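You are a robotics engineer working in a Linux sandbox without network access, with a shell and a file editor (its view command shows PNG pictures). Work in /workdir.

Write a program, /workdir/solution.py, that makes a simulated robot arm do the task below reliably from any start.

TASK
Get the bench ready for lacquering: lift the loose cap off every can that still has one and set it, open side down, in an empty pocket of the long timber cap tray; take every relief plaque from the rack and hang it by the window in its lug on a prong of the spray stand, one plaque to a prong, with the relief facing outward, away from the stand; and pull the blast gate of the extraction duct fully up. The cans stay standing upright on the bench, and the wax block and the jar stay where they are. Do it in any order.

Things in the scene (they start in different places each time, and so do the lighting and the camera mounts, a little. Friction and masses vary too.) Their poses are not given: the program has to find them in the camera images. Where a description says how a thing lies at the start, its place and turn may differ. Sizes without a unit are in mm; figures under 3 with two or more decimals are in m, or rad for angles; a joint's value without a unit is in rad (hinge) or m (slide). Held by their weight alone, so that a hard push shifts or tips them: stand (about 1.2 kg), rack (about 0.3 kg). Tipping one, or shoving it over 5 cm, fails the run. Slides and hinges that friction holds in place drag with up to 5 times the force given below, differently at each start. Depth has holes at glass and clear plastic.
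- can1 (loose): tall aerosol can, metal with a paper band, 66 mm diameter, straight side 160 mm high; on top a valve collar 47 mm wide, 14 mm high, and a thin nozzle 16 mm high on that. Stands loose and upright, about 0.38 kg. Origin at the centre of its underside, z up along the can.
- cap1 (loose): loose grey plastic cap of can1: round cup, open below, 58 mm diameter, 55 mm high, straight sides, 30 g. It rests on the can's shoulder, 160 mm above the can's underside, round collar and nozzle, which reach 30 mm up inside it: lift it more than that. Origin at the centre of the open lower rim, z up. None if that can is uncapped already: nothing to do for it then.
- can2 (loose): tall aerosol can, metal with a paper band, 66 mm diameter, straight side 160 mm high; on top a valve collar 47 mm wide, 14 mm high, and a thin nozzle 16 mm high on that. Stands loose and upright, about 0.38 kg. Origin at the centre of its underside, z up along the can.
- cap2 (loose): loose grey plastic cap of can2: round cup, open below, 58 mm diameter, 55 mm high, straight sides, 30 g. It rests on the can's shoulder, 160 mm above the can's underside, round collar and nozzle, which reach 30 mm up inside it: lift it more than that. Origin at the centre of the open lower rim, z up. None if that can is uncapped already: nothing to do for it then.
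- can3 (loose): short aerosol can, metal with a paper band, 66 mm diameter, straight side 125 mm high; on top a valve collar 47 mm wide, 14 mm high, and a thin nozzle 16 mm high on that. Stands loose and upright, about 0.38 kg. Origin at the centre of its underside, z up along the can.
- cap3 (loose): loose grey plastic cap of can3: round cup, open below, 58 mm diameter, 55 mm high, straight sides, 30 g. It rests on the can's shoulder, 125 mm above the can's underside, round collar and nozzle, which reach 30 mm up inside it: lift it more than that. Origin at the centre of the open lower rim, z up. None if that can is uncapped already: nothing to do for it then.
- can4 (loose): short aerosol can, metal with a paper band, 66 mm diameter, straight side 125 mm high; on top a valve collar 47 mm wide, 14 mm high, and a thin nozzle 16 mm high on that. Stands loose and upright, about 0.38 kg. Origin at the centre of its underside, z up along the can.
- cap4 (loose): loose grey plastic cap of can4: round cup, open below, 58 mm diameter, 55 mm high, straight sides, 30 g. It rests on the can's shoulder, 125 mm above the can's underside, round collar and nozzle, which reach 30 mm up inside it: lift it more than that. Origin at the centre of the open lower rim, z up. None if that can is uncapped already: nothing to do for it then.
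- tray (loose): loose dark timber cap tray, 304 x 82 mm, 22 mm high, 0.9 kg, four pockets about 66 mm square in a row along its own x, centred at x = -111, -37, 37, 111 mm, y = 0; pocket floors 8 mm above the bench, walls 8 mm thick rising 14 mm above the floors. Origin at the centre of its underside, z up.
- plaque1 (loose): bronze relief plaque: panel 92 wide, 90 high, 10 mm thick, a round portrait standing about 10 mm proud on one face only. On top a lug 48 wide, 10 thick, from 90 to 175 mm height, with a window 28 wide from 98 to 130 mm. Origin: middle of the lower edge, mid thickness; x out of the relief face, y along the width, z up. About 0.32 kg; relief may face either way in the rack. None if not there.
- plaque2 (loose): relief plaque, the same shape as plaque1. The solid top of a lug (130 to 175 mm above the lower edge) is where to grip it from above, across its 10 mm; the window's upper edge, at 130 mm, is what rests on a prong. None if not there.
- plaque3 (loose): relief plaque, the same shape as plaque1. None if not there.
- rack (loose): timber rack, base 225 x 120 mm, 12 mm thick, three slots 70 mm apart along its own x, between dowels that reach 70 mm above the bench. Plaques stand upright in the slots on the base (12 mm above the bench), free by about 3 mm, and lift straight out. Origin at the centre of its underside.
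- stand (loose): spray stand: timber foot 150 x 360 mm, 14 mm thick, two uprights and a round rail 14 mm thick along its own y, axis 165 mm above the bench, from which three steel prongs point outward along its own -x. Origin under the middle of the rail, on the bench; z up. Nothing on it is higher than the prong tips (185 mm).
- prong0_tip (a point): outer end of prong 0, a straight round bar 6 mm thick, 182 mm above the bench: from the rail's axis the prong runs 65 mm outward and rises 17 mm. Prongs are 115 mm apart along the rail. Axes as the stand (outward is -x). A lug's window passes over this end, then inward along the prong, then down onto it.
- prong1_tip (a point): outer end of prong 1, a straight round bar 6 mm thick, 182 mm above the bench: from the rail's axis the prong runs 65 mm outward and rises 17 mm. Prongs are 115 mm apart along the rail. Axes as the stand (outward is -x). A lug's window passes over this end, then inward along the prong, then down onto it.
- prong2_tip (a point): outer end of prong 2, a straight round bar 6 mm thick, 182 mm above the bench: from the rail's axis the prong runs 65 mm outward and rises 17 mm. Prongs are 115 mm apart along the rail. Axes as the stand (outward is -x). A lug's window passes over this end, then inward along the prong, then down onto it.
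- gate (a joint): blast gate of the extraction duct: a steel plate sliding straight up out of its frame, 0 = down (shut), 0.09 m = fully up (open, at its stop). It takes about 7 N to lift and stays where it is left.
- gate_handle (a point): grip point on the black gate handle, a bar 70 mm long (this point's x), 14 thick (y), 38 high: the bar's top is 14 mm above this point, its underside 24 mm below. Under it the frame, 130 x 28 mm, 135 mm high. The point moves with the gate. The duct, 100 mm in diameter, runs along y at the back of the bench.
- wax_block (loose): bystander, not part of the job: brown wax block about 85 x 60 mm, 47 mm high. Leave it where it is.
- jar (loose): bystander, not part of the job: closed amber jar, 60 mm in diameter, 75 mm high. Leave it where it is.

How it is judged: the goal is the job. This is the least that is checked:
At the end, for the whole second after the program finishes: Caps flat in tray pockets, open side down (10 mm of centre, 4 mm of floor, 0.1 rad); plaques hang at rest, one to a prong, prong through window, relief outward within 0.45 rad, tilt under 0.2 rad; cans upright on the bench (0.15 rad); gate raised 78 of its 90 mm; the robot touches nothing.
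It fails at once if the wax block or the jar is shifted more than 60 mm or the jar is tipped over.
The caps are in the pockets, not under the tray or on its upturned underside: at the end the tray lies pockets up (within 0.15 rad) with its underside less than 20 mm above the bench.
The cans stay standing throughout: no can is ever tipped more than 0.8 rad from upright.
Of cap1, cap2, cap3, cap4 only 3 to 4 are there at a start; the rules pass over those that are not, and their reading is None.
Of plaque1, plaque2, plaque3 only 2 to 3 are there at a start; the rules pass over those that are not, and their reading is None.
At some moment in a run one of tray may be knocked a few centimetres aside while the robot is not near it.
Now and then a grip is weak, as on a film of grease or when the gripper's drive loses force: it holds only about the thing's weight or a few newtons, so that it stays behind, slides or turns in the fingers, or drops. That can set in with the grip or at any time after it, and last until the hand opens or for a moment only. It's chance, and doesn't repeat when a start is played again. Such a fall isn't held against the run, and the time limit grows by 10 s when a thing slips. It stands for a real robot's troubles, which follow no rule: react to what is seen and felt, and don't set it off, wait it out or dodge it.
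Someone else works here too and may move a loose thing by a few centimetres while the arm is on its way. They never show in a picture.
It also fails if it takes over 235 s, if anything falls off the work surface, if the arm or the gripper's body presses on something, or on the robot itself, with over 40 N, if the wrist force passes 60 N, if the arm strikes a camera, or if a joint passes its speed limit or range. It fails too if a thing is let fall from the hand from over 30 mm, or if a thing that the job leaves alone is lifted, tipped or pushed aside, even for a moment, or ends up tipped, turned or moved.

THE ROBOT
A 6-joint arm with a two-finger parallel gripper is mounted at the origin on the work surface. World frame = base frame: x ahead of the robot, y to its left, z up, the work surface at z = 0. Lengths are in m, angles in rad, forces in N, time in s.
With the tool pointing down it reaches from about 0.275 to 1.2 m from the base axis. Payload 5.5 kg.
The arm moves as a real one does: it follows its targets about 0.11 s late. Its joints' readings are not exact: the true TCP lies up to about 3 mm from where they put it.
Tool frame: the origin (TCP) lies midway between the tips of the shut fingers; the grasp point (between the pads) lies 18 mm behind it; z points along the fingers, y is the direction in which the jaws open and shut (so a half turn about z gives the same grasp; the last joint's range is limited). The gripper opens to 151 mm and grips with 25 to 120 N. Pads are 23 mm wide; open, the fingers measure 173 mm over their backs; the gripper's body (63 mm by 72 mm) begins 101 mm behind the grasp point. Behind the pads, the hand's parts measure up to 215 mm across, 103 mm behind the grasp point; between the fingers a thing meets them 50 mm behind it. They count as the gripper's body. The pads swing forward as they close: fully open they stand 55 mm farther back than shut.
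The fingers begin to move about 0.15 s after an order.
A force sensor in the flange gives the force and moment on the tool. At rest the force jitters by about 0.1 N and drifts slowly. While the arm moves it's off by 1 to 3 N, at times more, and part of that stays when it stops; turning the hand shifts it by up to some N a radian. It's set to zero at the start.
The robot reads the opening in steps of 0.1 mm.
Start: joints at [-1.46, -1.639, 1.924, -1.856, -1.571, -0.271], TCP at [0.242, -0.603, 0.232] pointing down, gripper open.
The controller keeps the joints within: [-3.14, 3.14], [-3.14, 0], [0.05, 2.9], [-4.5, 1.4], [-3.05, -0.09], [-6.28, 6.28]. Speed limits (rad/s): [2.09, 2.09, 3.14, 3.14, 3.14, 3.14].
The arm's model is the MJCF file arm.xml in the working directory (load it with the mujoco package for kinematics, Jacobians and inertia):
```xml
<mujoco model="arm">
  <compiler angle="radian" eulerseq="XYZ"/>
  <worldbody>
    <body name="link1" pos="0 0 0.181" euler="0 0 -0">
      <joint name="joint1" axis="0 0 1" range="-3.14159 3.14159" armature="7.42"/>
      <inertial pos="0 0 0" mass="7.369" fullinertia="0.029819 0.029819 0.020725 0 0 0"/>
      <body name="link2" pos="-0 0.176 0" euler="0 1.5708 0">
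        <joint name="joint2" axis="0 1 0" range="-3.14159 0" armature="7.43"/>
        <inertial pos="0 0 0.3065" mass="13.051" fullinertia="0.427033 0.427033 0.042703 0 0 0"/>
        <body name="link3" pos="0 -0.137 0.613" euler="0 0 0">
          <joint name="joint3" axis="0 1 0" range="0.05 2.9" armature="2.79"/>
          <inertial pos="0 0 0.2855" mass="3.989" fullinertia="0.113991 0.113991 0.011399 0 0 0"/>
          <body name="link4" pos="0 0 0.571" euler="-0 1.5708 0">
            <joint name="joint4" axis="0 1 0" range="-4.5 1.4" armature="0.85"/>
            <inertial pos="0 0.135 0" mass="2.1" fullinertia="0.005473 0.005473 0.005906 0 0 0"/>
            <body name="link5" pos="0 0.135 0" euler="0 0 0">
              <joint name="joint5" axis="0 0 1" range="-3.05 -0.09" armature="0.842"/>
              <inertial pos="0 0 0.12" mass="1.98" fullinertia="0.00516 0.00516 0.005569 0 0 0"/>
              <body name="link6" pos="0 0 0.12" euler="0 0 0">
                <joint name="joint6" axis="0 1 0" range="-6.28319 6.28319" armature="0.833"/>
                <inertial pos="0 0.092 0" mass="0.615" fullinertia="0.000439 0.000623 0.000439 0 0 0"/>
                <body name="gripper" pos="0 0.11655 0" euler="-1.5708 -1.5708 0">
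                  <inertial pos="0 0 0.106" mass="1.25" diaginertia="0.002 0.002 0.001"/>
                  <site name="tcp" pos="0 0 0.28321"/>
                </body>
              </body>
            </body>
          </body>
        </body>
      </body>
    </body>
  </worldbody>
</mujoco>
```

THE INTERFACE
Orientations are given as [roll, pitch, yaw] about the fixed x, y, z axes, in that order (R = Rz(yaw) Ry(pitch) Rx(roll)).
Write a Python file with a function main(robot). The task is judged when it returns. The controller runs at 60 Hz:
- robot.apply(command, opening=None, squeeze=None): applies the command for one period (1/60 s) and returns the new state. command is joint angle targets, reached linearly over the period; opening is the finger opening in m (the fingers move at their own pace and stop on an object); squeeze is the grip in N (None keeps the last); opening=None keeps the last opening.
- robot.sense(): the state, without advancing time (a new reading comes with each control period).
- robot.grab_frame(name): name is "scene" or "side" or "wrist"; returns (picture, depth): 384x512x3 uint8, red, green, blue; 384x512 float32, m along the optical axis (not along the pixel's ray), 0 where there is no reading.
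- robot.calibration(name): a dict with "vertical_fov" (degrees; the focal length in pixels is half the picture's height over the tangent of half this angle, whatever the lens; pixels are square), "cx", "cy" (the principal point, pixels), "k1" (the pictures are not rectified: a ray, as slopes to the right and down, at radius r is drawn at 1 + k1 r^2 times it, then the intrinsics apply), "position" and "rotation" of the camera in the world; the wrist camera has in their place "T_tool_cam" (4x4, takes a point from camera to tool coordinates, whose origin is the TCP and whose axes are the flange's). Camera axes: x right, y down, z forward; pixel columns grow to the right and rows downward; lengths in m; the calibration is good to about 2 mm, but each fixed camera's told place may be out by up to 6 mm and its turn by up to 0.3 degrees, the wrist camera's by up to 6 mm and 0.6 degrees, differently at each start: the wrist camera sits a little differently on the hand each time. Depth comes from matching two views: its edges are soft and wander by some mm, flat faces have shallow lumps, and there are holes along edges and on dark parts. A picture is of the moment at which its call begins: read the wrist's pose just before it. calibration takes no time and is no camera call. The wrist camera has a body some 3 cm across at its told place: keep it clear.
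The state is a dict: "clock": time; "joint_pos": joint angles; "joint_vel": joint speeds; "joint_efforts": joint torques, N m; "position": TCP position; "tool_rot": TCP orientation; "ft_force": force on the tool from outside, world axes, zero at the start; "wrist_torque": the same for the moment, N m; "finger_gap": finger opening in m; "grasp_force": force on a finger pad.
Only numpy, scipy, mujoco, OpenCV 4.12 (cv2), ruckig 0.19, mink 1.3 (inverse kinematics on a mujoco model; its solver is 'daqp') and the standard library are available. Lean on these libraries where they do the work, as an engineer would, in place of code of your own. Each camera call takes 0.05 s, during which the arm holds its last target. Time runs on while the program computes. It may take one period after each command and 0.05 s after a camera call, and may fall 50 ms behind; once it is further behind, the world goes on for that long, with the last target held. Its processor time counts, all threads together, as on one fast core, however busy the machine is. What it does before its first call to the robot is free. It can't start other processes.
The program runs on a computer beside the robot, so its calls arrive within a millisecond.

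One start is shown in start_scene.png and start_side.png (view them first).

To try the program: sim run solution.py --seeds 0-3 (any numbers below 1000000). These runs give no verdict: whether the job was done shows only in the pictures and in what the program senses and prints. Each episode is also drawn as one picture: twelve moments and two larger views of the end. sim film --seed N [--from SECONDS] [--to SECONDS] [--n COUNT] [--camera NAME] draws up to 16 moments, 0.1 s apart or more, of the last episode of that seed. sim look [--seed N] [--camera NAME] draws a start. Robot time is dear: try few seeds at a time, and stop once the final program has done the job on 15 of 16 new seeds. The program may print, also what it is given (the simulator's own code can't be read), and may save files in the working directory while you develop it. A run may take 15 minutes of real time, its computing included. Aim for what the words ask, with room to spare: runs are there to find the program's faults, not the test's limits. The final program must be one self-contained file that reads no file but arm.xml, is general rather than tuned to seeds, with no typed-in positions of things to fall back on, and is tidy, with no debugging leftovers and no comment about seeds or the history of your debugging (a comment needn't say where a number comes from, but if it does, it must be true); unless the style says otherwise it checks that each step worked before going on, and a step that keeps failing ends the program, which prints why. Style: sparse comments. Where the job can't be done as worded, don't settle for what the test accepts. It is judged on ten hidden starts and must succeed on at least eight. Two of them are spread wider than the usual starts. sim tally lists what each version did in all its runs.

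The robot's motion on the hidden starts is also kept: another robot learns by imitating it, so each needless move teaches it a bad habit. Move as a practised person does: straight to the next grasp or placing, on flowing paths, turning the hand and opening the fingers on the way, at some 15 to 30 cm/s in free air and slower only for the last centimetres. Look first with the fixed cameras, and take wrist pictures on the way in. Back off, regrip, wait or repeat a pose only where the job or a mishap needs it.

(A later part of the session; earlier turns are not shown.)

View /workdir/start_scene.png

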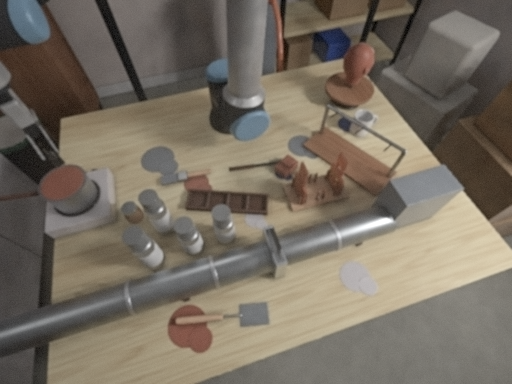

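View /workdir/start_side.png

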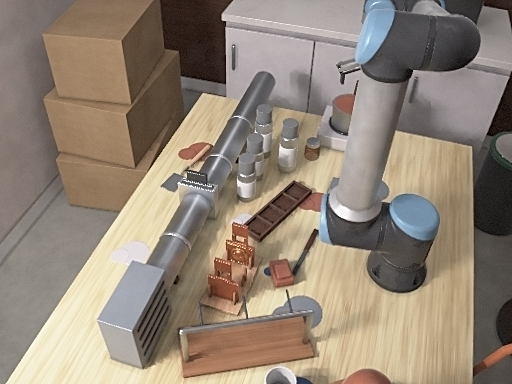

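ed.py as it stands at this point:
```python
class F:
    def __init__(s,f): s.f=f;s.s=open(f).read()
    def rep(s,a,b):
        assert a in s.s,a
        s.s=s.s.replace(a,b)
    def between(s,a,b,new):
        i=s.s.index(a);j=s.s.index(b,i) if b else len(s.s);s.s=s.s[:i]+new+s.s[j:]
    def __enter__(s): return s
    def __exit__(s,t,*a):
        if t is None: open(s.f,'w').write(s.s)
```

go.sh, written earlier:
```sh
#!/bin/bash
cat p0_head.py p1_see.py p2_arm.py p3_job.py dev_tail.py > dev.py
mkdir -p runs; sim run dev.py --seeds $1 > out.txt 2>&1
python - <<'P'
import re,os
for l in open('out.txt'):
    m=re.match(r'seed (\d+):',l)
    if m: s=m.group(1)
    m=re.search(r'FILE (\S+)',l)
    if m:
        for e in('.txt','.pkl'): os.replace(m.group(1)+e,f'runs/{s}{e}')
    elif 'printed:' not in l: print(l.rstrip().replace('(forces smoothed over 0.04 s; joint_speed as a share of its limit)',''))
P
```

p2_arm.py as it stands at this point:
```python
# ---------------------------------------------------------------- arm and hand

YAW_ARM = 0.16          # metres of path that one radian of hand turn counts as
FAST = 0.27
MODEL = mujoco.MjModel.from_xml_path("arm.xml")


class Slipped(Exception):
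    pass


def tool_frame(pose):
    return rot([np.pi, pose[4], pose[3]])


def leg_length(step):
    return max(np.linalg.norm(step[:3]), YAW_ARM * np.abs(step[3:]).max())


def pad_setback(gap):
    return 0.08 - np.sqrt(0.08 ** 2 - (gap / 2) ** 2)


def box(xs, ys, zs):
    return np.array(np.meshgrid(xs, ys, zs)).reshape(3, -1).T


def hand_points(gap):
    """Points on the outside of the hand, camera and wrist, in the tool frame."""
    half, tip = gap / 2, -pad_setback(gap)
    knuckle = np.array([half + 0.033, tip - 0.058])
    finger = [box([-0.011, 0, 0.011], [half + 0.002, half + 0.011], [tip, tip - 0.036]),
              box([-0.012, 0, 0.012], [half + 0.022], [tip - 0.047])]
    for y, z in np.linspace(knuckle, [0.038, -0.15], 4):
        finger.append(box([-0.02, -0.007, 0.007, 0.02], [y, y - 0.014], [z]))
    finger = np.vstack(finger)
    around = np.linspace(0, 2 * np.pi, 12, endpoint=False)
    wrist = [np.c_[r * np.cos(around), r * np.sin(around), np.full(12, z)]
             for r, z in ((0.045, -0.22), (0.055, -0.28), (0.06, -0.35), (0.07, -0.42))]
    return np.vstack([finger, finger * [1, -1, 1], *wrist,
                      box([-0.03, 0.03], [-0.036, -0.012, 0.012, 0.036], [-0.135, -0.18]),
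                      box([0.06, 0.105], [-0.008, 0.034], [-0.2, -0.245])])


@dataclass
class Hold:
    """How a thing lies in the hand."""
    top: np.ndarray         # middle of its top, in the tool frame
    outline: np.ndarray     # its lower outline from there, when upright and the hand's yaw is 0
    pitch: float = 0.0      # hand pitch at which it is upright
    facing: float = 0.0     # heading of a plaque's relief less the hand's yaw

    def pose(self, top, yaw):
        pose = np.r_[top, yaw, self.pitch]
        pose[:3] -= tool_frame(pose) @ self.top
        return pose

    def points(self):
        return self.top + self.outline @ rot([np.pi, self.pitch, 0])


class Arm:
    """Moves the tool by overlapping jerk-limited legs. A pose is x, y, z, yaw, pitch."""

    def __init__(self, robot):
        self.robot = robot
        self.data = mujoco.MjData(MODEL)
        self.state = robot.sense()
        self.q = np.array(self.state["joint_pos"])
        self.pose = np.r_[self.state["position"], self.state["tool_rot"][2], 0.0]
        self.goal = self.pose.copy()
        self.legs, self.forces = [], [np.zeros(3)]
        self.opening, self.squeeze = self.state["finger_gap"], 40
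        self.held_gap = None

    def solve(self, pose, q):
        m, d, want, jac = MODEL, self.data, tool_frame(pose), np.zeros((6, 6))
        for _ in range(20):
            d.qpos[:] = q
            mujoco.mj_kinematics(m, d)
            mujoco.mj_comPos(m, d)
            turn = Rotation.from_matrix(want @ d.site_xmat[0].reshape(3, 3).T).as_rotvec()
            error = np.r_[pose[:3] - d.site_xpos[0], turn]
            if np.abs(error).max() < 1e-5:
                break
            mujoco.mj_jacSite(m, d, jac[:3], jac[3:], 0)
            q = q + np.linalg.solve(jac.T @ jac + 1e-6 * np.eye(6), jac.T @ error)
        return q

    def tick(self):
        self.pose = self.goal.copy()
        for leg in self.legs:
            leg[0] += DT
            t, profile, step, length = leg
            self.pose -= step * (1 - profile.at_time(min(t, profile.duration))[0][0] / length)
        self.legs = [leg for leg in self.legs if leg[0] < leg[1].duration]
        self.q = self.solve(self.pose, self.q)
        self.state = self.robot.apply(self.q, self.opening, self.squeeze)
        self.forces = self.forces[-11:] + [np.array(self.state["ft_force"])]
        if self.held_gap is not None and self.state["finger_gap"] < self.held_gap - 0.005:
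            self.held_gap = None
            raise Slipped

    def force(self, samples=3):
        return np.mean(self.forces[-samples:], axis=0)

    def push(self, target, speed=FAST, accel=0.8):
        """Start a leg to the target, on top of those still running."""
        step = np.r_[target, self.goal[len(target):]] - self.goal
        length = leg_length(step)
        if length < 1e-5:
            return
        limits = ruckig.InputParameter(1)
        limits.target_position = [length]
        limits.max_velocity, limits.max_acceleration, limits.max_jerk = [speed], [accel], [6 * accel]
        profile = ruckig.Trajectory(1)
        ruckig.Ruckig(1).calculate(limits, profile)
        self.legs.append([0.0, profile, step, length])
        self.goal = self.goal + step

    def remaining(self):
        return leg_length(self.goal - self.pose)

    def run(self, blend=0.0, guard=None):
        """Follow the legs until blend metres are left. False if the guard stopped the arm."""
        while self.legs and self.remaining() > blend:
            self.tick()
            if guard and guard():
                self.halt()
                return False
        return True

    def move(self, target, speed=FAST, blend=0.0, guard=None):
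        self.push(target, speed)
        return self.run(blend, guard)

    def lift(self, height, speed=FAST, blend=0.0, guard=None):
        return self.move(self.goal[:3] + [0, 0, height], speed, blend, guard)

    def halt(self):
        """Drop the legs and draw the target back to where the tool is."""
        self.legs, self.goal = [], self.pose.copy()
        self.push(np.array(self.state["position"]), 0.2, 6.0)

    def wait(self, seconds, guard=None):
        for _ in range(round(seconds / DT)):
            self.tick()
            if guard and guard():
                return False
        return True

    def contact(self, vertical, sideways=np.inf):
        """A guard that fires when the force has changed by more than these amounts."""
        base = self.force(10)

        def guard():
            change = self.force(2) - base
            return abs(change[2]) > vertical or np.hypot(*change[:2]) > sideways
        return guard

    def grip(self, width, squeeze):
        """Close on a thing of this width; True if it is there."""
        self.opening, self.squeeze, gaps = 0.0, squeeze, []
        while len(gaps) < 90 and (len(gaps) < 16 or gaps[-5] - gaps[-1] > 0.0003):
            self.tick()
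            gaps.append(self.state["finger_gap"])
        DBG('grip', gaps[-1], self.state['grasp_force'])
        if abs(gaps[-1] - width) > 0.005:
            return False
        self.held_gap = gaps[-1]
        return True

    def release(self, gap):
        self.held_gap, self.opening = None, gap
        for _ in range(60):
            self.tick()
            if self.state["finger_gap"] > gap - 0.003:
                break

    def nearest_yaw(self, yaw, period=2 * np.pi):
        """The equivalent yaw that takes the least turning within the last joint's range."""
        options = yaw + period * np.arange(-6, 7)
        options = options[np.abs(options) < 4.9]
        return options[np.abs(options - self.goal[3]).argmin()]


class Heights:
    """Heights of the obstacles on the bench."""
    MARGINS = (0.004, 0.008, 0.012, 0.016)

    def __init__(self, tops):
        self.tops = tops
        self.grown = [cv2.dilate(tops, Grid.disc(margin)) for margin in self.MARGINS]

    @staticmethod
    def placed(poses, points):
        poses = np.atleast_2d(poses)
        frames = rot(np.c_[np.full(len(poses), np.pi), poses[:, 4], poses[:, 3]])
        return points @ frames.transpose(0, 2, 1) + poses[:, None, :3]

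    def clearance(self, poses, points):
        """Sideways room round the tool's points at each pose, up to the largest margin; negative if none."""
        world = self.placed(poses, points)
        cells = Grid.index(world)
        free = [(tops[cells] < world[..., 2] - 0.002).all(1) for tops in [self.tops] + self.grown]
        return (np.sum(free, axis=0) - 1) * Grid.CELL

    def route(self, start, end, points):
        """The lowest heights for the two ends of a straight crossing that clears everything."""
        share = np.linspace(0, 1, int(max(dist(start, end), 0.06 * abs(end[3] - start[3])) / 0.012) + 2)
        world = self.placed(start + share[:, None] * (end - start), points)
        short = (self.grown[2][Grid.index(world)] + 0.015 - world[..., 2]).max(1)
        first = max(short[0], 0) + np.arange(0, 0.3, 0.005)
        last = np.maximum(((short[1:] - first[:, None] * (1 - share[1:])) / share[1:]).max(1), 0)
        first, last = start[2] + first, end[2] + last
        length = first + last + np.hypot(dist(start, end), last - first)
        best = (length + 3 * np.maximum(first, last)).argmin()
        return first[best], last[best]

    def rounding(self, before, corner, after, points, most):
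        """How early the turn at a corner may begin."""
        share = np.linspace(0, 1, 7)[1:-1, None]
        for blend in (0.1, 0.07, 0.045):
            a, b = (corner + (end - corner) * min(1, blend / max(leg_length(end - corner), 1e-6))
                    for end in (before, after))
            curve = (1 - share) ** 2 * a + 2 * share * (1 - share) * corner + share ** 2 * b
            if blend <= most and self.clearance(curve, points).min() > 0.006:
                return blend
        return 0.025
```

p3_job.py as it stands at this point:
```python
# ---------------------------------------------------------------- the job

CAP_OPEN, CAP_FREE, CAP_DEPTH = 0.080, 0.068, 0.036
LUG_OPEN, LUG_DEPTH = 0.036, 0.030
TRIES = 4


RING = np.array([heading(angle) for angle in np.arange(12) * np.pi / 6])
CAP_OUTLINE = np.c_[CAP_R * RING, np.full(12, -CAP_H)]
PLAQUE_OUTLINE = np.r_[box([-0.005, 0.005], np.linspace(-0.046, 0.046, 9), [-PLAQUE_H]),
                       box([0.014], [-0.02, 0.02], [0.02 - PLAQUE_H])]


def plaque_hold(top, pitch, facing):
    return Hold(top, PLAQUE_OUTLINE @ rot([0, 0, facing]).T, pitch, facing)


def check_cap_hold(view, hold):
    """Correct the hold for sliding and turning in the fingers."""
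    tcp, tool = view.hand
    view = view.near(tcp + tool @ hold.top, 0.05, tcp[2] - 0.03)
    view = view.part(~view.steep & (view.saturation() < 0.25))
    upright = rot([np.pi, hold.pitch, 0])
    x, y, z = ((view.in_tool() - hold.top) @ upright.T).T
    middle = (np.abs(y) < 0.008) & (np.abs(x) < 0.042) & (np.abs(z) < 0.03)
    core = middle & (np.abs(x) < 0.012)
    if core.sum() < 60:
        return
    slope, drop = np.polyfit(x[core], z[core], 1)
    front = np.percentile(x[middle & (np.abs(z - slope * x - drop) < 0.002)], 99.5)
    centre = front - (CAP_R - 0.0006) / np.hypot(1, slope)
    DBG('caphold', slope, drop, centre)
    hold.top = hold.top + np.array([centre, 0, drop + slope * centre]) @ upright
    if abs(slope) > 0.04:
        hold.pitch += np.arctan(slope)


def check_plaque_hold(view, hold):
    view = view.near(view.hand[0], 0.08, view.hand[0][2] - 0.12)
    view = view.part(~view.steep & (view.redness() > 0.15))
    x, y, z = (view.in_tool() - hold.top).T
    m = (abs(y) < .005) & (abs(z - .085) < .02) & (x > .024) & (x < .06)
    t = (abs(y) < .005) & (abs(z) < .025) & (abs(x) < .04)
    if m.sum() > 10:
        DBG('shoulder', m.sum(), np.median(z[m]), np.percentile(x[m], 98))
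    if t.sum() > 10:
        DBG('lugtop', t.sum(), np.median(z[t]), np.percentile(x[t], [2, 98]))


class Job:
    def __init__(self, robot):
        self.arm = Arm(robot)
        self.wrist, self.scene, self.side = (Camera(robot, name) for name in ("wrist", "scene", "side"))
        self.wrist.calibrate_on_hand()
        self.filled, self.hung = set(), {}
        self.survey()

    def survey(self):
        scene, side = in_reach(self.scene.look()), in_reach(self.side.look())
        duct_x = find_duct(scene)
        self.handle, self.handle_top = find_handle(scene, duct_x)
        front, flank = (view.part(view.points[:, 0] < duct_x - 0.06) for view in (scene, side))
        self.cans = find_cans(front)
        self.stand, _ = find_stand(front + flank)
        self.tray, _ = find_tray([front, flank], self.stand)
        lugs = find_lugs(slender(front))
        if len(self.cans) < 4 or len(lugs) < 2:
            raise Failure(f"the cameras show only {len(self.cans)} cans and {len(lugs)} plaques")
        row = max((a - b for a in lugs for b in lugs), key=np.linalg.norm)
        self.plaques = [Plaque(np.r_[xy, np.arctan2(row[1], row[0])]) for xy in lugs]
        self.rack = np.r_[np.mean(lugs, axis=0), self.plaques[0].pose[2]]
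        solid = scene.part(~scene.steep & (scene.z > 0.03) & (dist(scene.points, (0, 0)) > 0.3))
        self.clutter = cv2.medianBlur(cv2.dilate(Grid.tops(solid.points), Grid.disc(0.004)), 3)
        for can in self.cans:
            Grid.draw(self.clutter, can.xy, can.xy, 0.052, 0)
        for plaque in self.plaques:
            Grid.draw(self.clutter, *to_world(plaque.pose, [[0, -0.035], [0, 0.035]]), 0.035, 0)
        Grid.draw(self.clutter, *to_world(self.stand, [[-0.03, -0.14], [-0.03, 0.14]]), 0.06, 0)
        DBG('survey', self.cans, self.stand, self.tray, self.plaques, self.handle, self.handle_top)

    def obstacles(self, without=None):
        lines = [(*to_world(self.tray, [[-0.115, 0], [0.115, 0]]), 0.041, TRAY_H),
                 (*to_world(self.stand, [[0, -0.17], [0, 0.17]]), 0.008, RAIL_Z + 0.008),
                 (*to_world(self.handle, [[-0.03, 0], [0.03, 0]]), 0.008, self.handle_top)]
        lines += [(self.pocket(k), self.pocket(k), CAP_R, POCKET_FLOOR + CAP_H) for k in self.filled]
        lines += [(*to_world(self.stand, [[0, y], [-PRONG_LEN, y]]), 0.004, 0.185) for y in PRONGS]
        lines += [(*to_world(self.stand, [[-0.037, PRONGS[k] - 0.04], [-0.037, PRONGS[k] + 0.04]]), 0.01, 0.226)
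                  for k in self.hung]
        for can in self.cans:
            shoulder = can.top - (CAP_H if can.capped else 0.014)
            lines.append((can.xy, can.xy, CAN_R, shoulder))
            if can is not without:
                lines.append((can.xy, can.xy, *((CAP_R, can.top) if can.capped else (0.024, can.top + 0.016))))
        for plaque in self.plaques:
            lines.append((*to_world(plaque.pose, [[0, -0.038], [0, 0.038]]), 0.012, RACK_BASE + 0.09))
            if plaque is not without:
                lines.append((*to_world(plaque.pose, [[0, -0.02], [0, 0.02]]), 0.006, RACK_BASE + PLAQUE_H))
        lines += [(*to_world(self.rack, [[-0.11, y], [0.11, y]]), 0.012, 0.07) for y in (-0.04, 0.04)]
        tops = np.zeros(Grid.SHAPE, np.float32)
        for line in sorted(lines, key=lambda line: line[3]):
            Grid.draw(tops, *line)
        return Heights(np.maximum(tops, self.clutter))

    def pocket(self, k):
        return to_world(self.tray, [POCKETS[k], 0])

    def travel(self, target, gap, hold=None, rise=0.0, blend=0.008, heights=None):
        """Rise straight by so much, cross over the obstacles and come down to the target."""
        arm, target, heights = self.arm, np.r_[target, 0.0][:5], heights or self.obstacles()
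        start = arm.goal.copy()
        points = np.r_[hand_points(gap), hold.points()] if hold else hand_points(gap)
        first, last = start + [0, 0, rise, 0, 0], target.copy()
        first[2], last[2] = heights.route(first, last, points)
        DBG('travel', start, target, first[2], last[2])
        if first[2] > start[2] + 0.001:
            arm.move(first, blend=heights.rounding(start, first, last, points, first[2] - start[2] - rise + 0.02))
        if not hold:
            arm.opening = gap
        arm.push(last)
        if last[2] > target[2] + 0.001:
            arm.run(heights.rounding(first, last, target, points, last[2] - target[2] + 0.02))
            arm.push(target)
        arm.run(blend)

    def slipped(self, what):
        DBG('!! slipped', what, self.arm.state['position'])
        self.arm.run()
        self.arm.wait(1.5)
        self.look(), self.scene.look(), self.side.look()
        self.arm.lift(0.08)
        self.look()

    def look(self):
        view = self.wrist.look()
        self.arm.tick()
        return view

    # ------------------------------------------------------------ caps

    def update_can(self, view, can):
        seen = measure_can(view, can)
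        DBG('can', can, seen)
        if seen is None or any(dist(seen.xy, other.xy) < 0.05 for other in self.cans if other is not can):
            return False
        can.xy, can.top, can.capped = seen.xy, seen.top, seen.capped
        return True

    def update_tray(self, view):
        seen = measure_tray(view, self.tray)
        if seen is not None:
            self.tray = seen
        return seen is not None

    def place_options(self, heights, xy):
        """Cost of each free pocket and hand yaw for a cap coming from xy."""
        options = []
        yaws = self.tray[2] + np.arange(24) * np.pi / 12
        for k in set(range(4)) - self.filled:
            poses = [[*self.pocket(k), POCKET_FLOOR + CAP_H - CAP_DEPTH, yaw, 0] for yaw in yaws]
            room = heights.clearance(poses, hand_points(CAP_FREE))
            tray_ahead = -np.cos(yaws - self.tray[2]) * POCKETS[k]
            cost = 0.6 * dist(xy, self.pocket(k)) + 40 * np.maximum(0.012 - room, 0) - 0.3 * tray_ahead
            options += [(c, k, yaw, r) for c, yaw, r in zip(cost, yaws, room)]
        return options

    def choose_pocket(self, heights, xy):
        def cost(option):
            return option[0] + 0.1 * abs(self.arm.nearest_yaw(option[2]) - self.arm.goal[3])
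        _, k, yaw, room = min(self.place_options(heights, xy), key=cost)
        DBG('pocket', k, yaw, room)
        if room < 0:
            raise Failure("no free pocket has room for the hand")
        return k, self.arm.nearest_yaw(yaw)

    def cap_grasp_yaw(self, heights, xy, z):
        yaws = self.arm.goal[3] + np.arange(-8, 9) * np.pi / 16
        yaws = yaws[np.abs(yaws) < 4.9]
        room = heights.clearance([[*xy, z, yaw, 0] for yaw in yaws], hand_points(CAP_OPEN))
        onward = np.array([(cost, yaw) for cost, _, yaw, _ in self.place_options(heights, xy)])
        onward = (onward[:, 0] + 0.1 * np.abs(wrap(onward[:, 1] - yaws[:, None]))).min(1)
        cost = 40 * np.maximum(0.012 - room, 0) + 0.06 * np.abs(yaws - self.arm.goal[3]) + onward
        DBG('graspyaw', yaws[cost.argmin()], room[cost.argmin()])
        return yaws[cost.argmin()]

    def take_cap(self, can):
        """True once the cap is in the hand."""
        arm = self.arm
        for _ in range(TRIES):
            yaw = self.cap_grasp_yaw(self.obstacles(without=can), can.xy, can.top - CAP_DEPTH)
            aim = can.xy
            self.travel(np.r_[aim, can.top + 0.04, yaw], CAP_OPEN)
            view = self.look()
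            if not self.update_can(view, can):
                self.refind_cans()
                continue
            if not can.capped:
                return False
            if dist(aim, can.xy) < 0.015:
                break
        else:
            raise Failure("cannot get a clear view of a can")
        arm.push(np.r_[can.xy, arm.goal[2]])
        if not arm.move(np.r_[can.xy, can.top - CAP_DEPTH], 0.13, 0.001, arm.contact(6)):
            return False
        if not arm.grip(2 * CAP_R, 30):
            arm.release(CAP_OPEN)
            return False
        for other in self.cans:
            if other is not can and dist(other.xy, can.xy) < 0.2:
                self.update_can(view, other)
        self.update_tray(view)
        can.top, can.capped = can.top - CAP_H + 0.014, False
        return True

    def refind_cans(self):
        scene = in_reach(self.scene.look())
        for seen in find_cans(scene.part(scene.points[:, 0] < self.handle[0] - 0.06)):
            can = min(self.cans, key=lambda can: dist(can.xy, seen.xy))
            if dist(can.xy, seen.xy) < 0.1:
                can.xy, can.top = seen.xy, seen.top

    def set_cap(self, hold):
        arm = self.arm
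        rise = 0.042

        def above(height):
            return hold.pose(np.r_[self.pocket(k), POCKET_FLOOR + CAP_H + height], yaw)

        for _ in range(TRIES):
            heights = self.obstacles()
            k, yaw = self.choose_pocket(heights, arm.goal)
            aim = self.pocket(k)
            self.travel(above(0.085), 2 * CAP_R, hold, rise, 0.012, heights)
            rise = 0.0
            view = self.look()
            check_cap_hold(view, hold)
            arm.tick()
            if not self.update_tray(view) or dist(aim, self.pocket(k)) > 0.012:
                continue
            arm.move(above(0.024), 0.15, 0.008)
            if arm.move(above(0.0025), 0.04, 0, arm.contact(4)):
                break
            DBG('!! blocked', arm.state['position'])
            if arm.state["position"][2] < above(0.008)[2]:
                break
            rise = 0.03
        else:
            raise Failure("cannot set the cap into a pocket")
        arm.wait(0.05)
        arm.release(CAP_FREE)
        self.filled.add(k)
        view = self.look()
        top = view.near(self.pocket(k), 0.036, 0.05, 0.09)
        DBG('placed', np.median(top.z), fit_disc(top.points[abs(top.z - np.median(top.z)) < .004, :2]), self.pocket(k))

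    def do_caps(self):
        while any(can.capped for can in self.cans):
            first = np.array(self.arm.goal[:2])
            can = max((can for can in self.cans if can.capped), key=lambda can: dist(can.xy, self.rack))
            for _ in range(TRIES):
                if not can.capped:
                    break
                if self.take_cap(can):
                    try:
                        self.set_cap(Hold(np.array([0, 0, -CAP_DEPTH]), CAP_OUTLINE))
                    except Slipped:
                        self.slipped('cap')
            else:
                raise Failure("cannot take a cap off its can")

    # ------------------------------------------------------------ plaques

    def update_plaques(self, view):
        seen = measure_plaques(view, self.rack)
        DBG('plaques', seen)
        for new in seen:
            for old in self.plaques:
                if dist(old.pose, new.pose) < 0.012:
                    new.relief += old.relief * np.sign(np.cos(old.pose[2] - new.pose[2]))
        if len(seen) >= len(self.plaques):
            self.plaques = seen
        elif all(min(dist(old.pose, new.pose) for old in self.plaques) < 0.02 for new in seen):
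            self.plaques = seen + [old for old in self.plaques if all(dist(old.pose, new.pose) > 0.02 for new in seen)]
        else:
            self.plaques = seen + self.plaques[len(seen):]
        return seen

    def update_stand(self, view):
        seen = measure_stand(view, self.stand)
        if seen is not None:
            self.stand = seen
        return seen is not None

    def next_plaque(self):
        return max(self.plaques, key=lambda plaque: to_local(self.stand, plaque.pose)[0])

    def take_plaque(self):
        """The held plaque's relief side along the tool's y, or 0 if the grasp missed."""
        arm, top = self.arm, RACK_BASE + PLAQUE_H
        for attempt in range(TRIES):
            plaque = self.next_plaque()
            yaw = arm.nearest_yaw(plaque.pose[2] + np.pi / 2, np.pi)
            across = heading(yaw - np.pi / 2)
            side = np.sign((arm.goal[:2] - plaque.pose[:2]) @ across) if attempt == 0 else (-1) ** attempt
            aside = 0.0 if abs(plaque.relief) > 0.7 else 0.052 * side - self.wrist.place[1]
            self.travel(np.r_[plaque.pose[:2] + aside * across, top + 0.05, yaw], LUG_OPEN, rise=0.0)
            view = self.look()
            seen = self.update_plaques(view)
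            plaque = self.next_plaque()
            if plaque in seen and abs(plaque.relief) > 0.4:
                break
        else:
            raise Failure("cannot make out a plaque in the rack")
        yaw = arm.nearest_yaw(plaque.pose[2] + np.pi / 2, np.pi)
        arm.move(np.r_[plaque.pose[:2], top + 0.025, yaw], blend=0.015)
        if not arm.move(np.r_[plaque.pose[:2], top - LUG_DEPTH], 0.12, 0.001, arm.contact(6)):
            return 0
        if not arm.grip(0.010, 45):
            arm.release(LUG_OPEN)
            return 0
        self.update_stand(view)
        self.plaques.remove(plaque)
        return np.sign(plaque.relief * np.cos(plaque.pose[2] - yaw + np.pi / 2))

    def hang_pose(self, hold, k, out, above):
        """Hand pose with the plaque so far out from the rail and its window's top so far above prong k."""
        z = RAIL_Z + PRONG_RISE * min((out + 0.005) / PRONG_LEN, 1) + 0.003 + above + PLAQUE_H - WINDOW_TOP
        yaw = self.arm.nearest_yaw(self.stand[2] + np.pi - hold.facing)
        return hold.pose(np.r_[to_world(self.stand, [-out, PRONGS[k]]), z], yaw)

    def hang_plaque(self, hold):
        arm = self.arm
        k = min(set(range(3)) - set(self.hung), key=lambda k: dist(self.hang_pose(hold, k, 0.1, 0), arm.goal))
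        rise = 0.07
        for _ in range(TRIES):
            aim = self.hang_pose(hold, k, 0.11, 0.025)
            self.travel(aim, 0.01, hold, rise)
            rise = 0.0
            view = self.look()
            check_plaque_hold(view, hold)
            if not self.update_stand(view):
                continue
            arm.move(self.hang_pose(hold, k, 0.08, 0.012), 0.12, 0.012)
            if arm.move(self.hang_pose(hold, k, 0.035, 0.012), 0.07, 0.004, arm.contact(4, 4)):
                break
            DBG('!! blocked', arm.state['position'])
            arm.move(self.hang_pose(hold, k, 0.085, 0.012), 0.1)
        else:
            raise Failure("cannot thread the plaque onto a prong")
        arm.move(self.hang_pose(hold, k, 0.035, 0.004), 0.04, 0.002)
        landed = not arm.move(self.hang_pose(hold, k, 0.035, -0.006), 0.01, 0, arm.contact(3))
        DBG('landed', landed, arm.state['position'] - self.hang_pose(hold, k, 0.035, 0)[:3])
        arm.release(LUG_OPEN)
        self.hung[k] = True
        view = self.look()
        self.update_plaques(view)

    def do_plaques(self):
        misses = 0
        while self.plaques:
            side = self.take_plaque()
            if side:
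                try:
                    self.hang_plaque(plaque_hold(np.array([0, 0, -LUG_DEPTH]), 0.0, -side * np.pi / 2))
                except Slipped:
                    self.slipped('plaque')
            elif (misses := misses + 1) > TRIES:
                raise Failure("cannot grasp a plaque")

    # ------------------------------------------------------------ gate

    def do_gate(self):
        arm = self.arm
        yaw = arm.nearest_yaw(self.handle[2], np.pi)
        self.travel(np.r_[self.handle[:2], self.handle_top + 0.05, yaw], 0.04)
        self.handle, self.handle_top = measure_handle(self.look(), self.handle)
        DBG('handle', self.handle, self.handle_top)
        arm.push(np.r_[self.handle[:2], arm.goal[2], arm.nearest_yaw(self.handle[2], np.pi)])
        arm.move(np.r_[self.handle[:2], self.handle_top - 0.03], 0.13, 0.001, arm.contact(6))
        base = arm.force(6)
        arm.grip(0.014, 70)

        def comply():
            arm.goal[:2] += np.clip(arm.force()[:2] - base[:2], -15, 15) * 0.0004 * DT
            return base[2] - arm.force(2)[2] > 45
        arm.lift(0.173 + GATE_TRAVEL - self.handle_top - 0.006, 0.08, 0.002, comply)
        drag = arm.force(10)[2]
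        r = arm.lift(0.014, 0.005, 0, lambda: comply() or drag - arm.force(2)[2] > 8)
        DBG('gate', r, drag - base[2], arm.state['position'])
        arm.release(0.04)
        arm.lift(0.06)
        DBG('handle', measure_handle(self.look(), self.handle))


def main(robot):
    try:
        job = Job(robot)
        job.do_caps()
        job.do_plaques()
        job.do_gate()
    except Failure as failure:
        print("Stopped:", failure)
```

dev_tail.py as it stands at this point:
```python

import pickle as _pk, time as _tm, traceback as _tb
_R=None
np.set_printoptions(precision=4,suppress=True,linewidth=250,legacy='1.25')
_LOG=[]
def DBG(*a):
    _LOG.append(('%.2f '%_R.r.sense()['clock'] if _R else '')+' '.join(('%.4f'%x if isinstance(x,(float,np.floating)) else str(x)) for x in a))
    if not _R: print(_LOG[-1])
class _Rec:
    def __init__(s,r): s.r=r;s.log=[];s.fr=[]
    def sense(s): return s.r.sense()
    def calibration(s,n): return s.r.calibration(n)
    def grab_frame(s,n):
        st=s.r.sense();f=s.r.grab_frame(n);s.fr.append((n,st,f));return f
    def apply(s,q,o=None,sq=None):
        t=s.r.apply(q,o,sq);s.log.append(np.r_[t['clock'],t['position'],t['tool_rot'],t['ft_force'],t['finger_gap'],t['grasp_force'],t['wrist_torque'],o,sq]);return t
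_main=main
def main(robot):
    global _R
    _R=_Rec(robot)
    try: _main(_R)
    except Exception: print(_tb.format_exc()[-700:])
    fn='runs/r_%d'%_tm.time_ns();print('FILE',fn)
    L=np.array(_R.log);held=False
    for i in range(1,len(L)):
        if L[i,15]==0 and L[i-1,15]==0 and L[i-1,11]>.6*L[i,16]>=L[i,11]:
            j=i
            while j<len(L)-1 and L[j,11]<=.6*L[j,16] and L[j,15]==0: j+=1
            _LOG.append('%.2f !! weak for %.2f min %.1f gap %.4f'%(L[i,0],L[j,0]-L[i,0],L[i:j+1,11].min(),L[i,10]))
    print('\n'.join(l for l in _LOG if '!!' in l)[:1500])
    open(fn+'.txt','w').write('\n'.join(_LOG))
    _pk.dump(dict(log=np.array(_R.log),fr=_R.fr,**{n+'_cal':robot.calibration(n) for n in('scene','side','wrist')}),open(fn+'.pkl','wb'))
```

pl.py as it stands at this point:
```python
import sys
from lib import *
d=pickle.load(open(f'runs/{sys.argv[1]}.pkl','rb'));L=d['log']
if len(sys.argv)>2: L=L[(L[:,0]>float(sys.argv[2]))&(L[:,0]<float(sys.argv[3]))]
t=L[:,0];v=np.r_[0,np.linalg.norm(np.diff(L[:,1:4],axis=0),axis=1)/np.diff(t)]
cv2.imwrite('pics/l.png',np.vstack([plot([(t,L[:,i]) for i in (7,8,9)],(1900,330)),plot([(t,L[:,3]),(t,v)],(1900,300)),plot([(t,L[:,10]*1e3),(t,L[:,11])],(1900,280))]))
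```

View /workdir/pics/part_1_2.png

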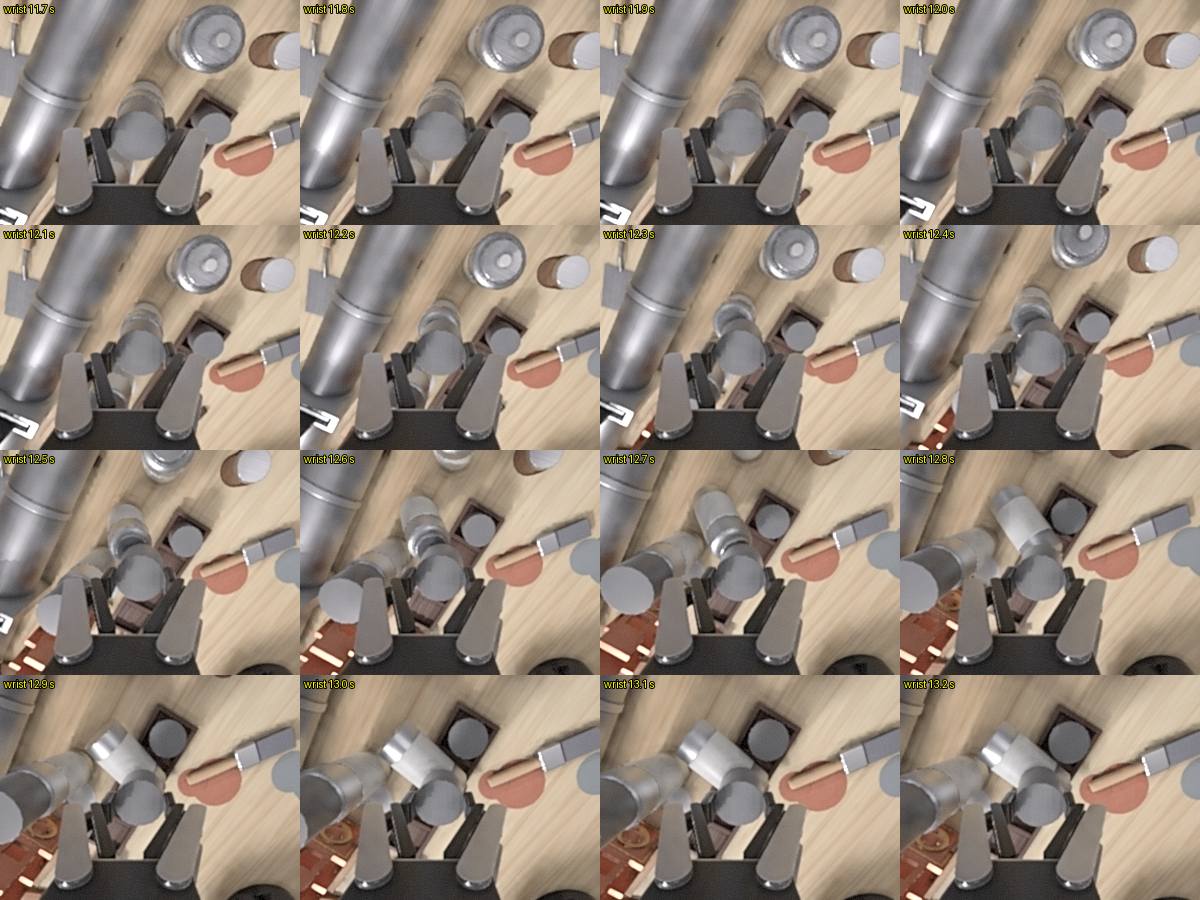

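```bash
cd /workdir; python - <<'E'
from ed import F
with F('p2_arm.py') as f:
    f.rep('''class Slipped(Exception):
    pass
''','''class Slipped(Exception):
    pass


class Leg:
    """A straight, jerk-limited displacement."""

    def __init__(self, step, speed=FAST, accel=0.8):
        self.step, self.clock, length = step, 0.0, max(leg_length(step), 1e-6)
        limits, profile = ruckig.InputParameter(1), ruckig.Trajectory(1)
        limits.target_position = [length]
        limits.max_velocity, limits.max_acceleration, limits.max_jerk = [speed], [accel], [6 * accel]
        ruckig.Ruckig(1).calculate(limits, profile)
        self.duration = profile.duration
        self.times = np.linspace(0, self.duration, int(self.duration / DT) * 2 + 3)
        self.left = np.array([1 - profile.at_time(t)[0][0] / length for t in self.times])

    def ahead(self, later=0.0):
        """What is still to go, so much later."""
        return np.multiply.outer(np.interp(self.clock + later, self.times, self.left), self.step)
''')
    f.between('    def tick','    def force','''    def tick(self):
        for leg in self.legs:
            leg.clock += DT
        self.legs = [leg for leg in self.legs if leg.clock < leg.duration]
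        self.pose = self.goal - sum(leg.ahead() for leg in self.legs)
        self.q = self.solve(self.pose, self.q)
        self.state = self.robot.apply(self.q, self.opening, self.squeeze)
        self.forces = self.forces[-11:] + [np.array(self.state["ft_force"])]
        if self.held_gap is not None and self.state["finger_gap"] < self.held_gap - 0.005:
            self.held_gap = None
            raise Slipped

    def weak(self):
        return self.held_gap is not None and self.state["grasp_force"] < 0.6 * self.squeeze

''')
    f.between('    def push','    def remaining','''    def add(self, leg):
        self.legs.append(leg)
        self.goal = self.goal + leg.step

    def push(self, target, speed=FAST, accel=0.8):
        """Start a leg to the target, on top of those still running."""
        self.add(Leg(np.r_[target, self.goal[len(target):]] - self.goal, speed, accel))

''')
    f.rep('self.push(np.array(self.state["position"]), 0.2, 6.0)','self.push(np.array(self.state["position"]), 0.2, 4.0)')
    f.between('    def route',None,'''    def route(self, start, end, points):
        """The lowest heights for the two ends of a straight crossing that clears everything."""
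        share = np.linspace(0, 1, int(max(dist(start, end), 0.06 * abs(end[3] - start[3])) / 0.012) + 2)
        world = self.placed(start + share[:, None] * (end - start), points)
        short = (self.grown[2][Grid.index(world)] + 0.025 - world[..., 2]).max(1)
        first = max(short[0], 0) + np.arange(0, 0.3, 0.005)
        last = np.maximum(((short[1:] - first[:, None] * (1 - share[1:])) / share[1:]).max(1), 0)
        first, last = start[2] + first, end[2] + last
        length = first + last + np.hypot(dist(start, end), last - first)
        best = (length + 3 * np.maximum(first, last)).argmin()
        return first[best], last[best]

    def plan(self, start, end, points, rise):
        """Legs up, across and down, overlapped as far as the obstacles allow."""
        first, last = start + [0, 0, rise, 0, 0], end.copy()
        first[2], last[2] = self.route(first, last, points)
        up, across, down = legs = Leg(first - start), Leg(last - first), Leg(end - last)

        def clear():
            times = np.arange(0, max(leg.duration - leg.clock for leg in legs), 0.05)
            poses = end - sum(leg.ahead(times) for leg in legs)
            under_way = np.minimum(*(dist(poses, p) + 0.05 * np.abs(poses[:, 3:] - p[3:]).sum(1)
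                                     for p in (start, end))) > 0.002
            if not under_way.any():
                return True
            world = self.placed(poses[under_way], points)
            return (poses[under_way.argmax(), 2] > start[2] + rise - 0.015 if rise else True) and \\
                (self.grown[1][Grid.index(world)] + 0.018 < world[..., 2]).all()

        down.clock = -up.duration - across.duration
        for leg, before in ((across, up), (down, across)):
            for overlap in (0.5, 0.42, 0.34, 0.26, 0.18):
                leg.clock = before.clock - before.duration + min(overlap, 0.6 * before.duration)
                if clear():
                    break
        return legs


''')
with F('p3_job.py') as f:
    f.between('def check_cap_hold','class Job','''def check_hold(view, hold, half_length):
    """Correct the hold for sliding and turning, from the thing's top face between the fingers."""
    tcp, tool = view.hand
    view = view.near(tcp + tool @ hold.top, 0.06, tcp[2] - 0.03)
    upright = rot([np.pi, hold.pitch, 0])
    x, y, z = ((view.part(~view.steep).in_tool() - hold.top) @ upright.T).T
    middle = (np.abs(y) < 0.004) & (np.abs(x) < half_length + 0.015) & (np.abs(z) < 0.03)
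    core = middle & (np.abs(x + 0.003) < 0.014)
    if core.sum() < 40:
        DBG('!! hold unseen')
        return
    slope, drop = np.polyfit(x[core], z[core], 1)
    face = middle & (np.abs(z - slope * x - drop) < 0.002)
    slope, drop = np.polyfit(x[face], z[face], 1)
    centre = np.percentile(x[face], 99) - (half_length - 0.0015) / np.hypot(1, slope)
    DBG('hold' if max(abs(drop), abs(centre)) < .004 and abs(slope) < .04 else '!! hold', slope, drop, centre)
    hold.top = hold.top + np.array([centre, 0, drop + slope * centre]) @ upright
    if abs(slope) > 0.04:
        hold.pitch += np.arctan(slope)


''')
    f.rep('check_cap_hold(view, hold)','check_hold(view, hold, CAP_R)')
    f.rep('check_plaque_hold(view, hold)','check_hold(view, hold, 0.024)')
    f.between('        start = arm.goal.copy()\n','    def slipped','''        start = arm.goal.copy()
        points = np.r_[hand_points(gap), hold.points()] if hold else hand_points(gap)
        up, across, down = heights.plan(start, target, points, rise)
        DBG('travel', start, target, up.step[2], down.step[2], across.clock, down.clock)
        arm.add(up)
        if not arm.wait(-across.clock, arm.weak if rise and hold else None):
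            self.put_back(start, gap)
        down.clock, across.clock = down.clock - across.clock, 0.0
        if not hold:
            arm.opening = gap
        arm.add(across)
        arm.add(down)
        arm.run(blend)

    def put_back(self, start, gap):
        """The grip gave way before the thing was clear of its place: lower it again and let go."""
        arm = self.arm
        DBG('!! put back')
        arm.held_gap, arm.opening = None, arm.state["finger_gap"] - 0.004
        arm.halt()
        arm.run()
        arm.move(start + [0, 0, 0.003, 0, 0], 0.05, 0, arm.contact(6))
        arm.release(gap + 0.02)
        raise Slipped

''')
    f.rep('rise = 0.042','rise = 0.056');f.rep('rise = 0.07','rise = 0.085')
    f.rep('''            aside = 0.0 if abs(plaque.relief) > 0.7 else 0.052 * side - self.wrist.place[1]
            self.travel(np.r_[plaque.pose[:2] + aside * across, top + 0.05, yaw], LUG_OPEN, rise=0.0)''','''            aside = 0.0 if abs(plaque.relief) > 0.7 else 0.06 * side - self.wrist.place[1]
            spot = plaque.pose[:2] + aside * across - 0.02 * heading(yaw)
            self.travel(np.r_[spot, top + 0.055, yaw], LUG_OPEN, blend=0.001 if attempt else 0.006)''')
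    f.rep('''        self.update_stand(view)
        self.plaques.remove''','''        self.plaques.remove''')
    f.rep('''        self.arm.lift(0.08)
        self.look()''','''        self.arm.release(0.08)
        self.arm.lift(0.08)
        self.look()
        for can in self.cans:
            can.top += 0
        if what == 'cap':
            self.last.top, self.last.capped = self.last.top + CAP_H - 0.014, True
            if not self.update_can(self.look(), self.last):
                self.last.top, self.last.capped = self.last.top - CAP_H + 0.014, False
        else:
            self.update_plaques(self.look())''')
    f.rep("                if self.take_cap(can):","                self.last = can\n                if self.take_cap(can):")
    f.rep('0.173 + GATE_TRAVEL - self.handle_top - 0.006','0.176 + GATE_TRAVEL - self.handle_top - 0.004')
    f.rep('arm.lift(0.014, 0.005, 0, lambda: comply() or drag - arm.force(2)[2] > 8)','arm.lift(0.012, 0.007, 0, lambda: comply() or drag - arm.force(2)[2] > 5)')
    f.rep('''        arm.move(self.hang_pose(hold, k, 0.035, 0.004), 0.04, 0.002)
        landed = not arm.move(self.hang_pose(hold, k, 0.035, -0.006), 0.01, 0, arm.contact(3))''','''        touch = arm.contact(3)
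        landed = not (arm.move(self.hang_pose(hold, k, 0.035, 0.005), 0.04, 0.002, touch)
                      and arm.move(self.hang_pose(hold, k, 0.035, -0.006), 0.014, 0, touch))''')
open('dev_tail.py','w').write('''

import pickle as _pk, time as _tm, traceback as _tb
_R=None
np.set_printoptions(precision=4,suppress=True,linewidth=250,legacy='1.25')
def DBG(*a):
    l=' '.join(('%.4f'%x if isinstance(x,(float,np.floating)) else str(x)) for x in a)
    if _R: _R.txt.write('%.2f '%_R.t+l+'\\n');_R.txt.flush()
    else: print(l)
class _Rec:
    def __init__(s,r):
        s.r=r;s.t=0;fn='runs/r_%d'%_tm.time_ns();print('FILE',fn,flush=True)
        s.txt=open(fn+'.txt','w');s.f=open(fn+'.pkl','wb');s.weak=None;s.last=0
    def put(s,*x): _pk.dump(x,s.f);s.f.flush()
    def sense(s): return s.r.sense()
    def calibration(s,n):
        c=s.r.calibration(n);s.put('cal',n,c);return c
    def grab_frame(s,n):
        st=s.r.sense();f=s.r.grab_frame(n);s.put('fr',n,st,f);s.t=st['clock'];return f
    def apply(s,q,o=None,sq=None):
        t=s.r.apply(q,o,sq);s.t=t['clock'];g=t['grasp_force']
        s.put('log',np.r_[t['clock'],t['position'],t['tool_rot'],t['ft_force'],t['finger_gap'],g,t['wrist_torque'],o,sq])
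        if s.weak is None and o==0 and s.last>.6*sq>=g: s.weak=s.t;DBG('!! weak on',t['position'])
        elif s.weak and (g>.6*sq or o!=0 or g==0): DBG('!! weak off',s.t-s.weak,g,t['finger_gap']);s.weak=None
        s.last=g;return t
_main=main
def main(robot):
    global _R
    _R=_Rec(robot)
    try: _main(_R)
    except Exception: print(_tb.format_exc()[-700:])
''')
open('lib.py','a').write('''
def run(n):
    d=dict(log=[],fr=[]);f=open(f'runs/{n}.pkl','rb')
    try:
        while 1:
            x=pickle.load(f)
            if x[0]=='cal': d[x[1]+'_cal']=x[2]
            elif x[0]=='log': d['log'].append(x[1])
            else: d['fr'].append(x[1:])
    except (EOFError,pickle.UnpicklingError): pass
    d['log']=np.array(d['log']);return d
''')
for n in('pl.py','fr.py'):
    with F(n) as f: f.rep("pickle.load(open(f'runs/{sys.argv[1]}.pkl','rb'))","run(sys.argv[1])")
with F('go.sh') as f: f.rep("f'runs/{s}{e}')","f'runs/{s}{e}')\n        print(''.join('    '+x[:170].rstrip()+'\\n' for x in open(f'runs/{s}.txt') if '!!' in x),end='')")
E
time ./go.sh 1,2,4,5,6,7,8,9
```

```text
seed 1: ran (49.53 s, 2.1 s of it while the program computed)
  peaks : {'wrist_N': 25.63, 'joint_speed': 0.57}; upsets: ['tray knocked at 33.3 s']
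    23.63 !! weak on [0.5623 0.1408 0.1575]
    23.63 !! put back
    23.65 !! weak off 0.0167 19.4072 0.0092
    24.10 !! slipped plaque [0.563  0.1408 0.1596]
seed 2: ran (57.7 s, 2.02 s of it while the program computed)
  peaks : {'wrist_N': 24.53, 'joint_speed': 0.56}; upsets: ['tray was moved 19 mm at 6.2 s', 'tray knocked at 39.5 s']
    17.34 !! weak on [ 0.5504 -0.1068  0.1798]
    17.34 !! put back
    17.36 !! weak off 0.0166 9.6136 0.0575
    18.06 !! slipped cap [ 0.5505 -0.1069  0.182 ]
seed 4: ran (48.15 s, 2.53 s of it while the program computed)
  peaks : {'wrist_N': 9.07, 'joint_speed': 0.58}
    4.66 !! weak on [ 0.528  -0.4549  0.1784]
    4.66 !! put back
    4.67 !! weak off 0.0167 10.3456 0.0586
    5.11 !! slipped cap [ 0.528  -0.4548  0.1786]
    Stopped: cannot thread the plaque onto a prong
seed 5: ran (44.19 s, 2.34 s of it while the program computed)
  peaks : {'wrist_N': 40.83, 'joint_speed': 0.56}; upsets: ['tray knocked at 19.1 s']
    17.12 !! weak on [ 0.5754 -0.0923  0.1793]
    17.12 !! put back
    17.13 !! weak off 0.0166 7.5513 0.0576
    17.62 !! slipped cap [ 0.5767 -0.093   0.1828]
    31.61 !! hold 0.0063 -0.0042 -0.0005
    Stopped: cannot thread the plaque onto a prong
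seed 6: ran (42.54 s, 0.96 s of it while the program computed)
  peaks : {'wrist_N': 7.86, 'joint_speed': 0.57}; upsets: ['tray knocked at 7.7 s']
    Stopped: cannot thread the plaque onto a prong
seed 7: ran (50.43 s, 0.97 s of it while the program computed)
  peaks : {'wrist_N': 24.55, 'joint_speed': 0.57}; upsets: ['tray knocked at 14.3 s']
    4.33 !! weak on [ 0.4655 -0.4093  0.1991]
    4.47 !! weak off 0.1334 37.6318 0.0567
seed 8: ran (34.42 s, 1.33 s of it while the program computed)
  peaks : {'wrist_N': 5.86, 'joint_speed': 0.57}; upsets: ['tray was moved 16 mm at 5.2 s', 'tray knocked at 22.9 s']
    Stopped: cannot make out a plaque in the rack
seed 9: ran (43.76 s, 0.82 s of it while the program computed)
  peaks : {'wrist_N': 19.17, 'joint_speed': 0.59}; upsets: ['tray was moved 22 mm at 5.5 s', 'tray knocked at 38.5 s']
seed 1 drawn, picture: /workdir/pics/film_30_1.png
seed 2 drawn, picture: /workdir/pics/film_30_2.png
seed 4 drawn, picture: /workdir/pics/film_30_4.png
seed 5 drawn, picture: /workdir/pics/film_30_5.png
seed 6 drawn, picture: /workdir/pics/film_30_6.png
seed 7 drawn, picture: /workdir/pics/film_30_7.png
seed 8 drawn, picture: /workdir/pics/film_30_8.png
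seed 9 drawn, picture: /workdir/pics/film_30_9.png
8 run

real	3m54.087s
user	0m0.055s
sys	0m0.028s
```

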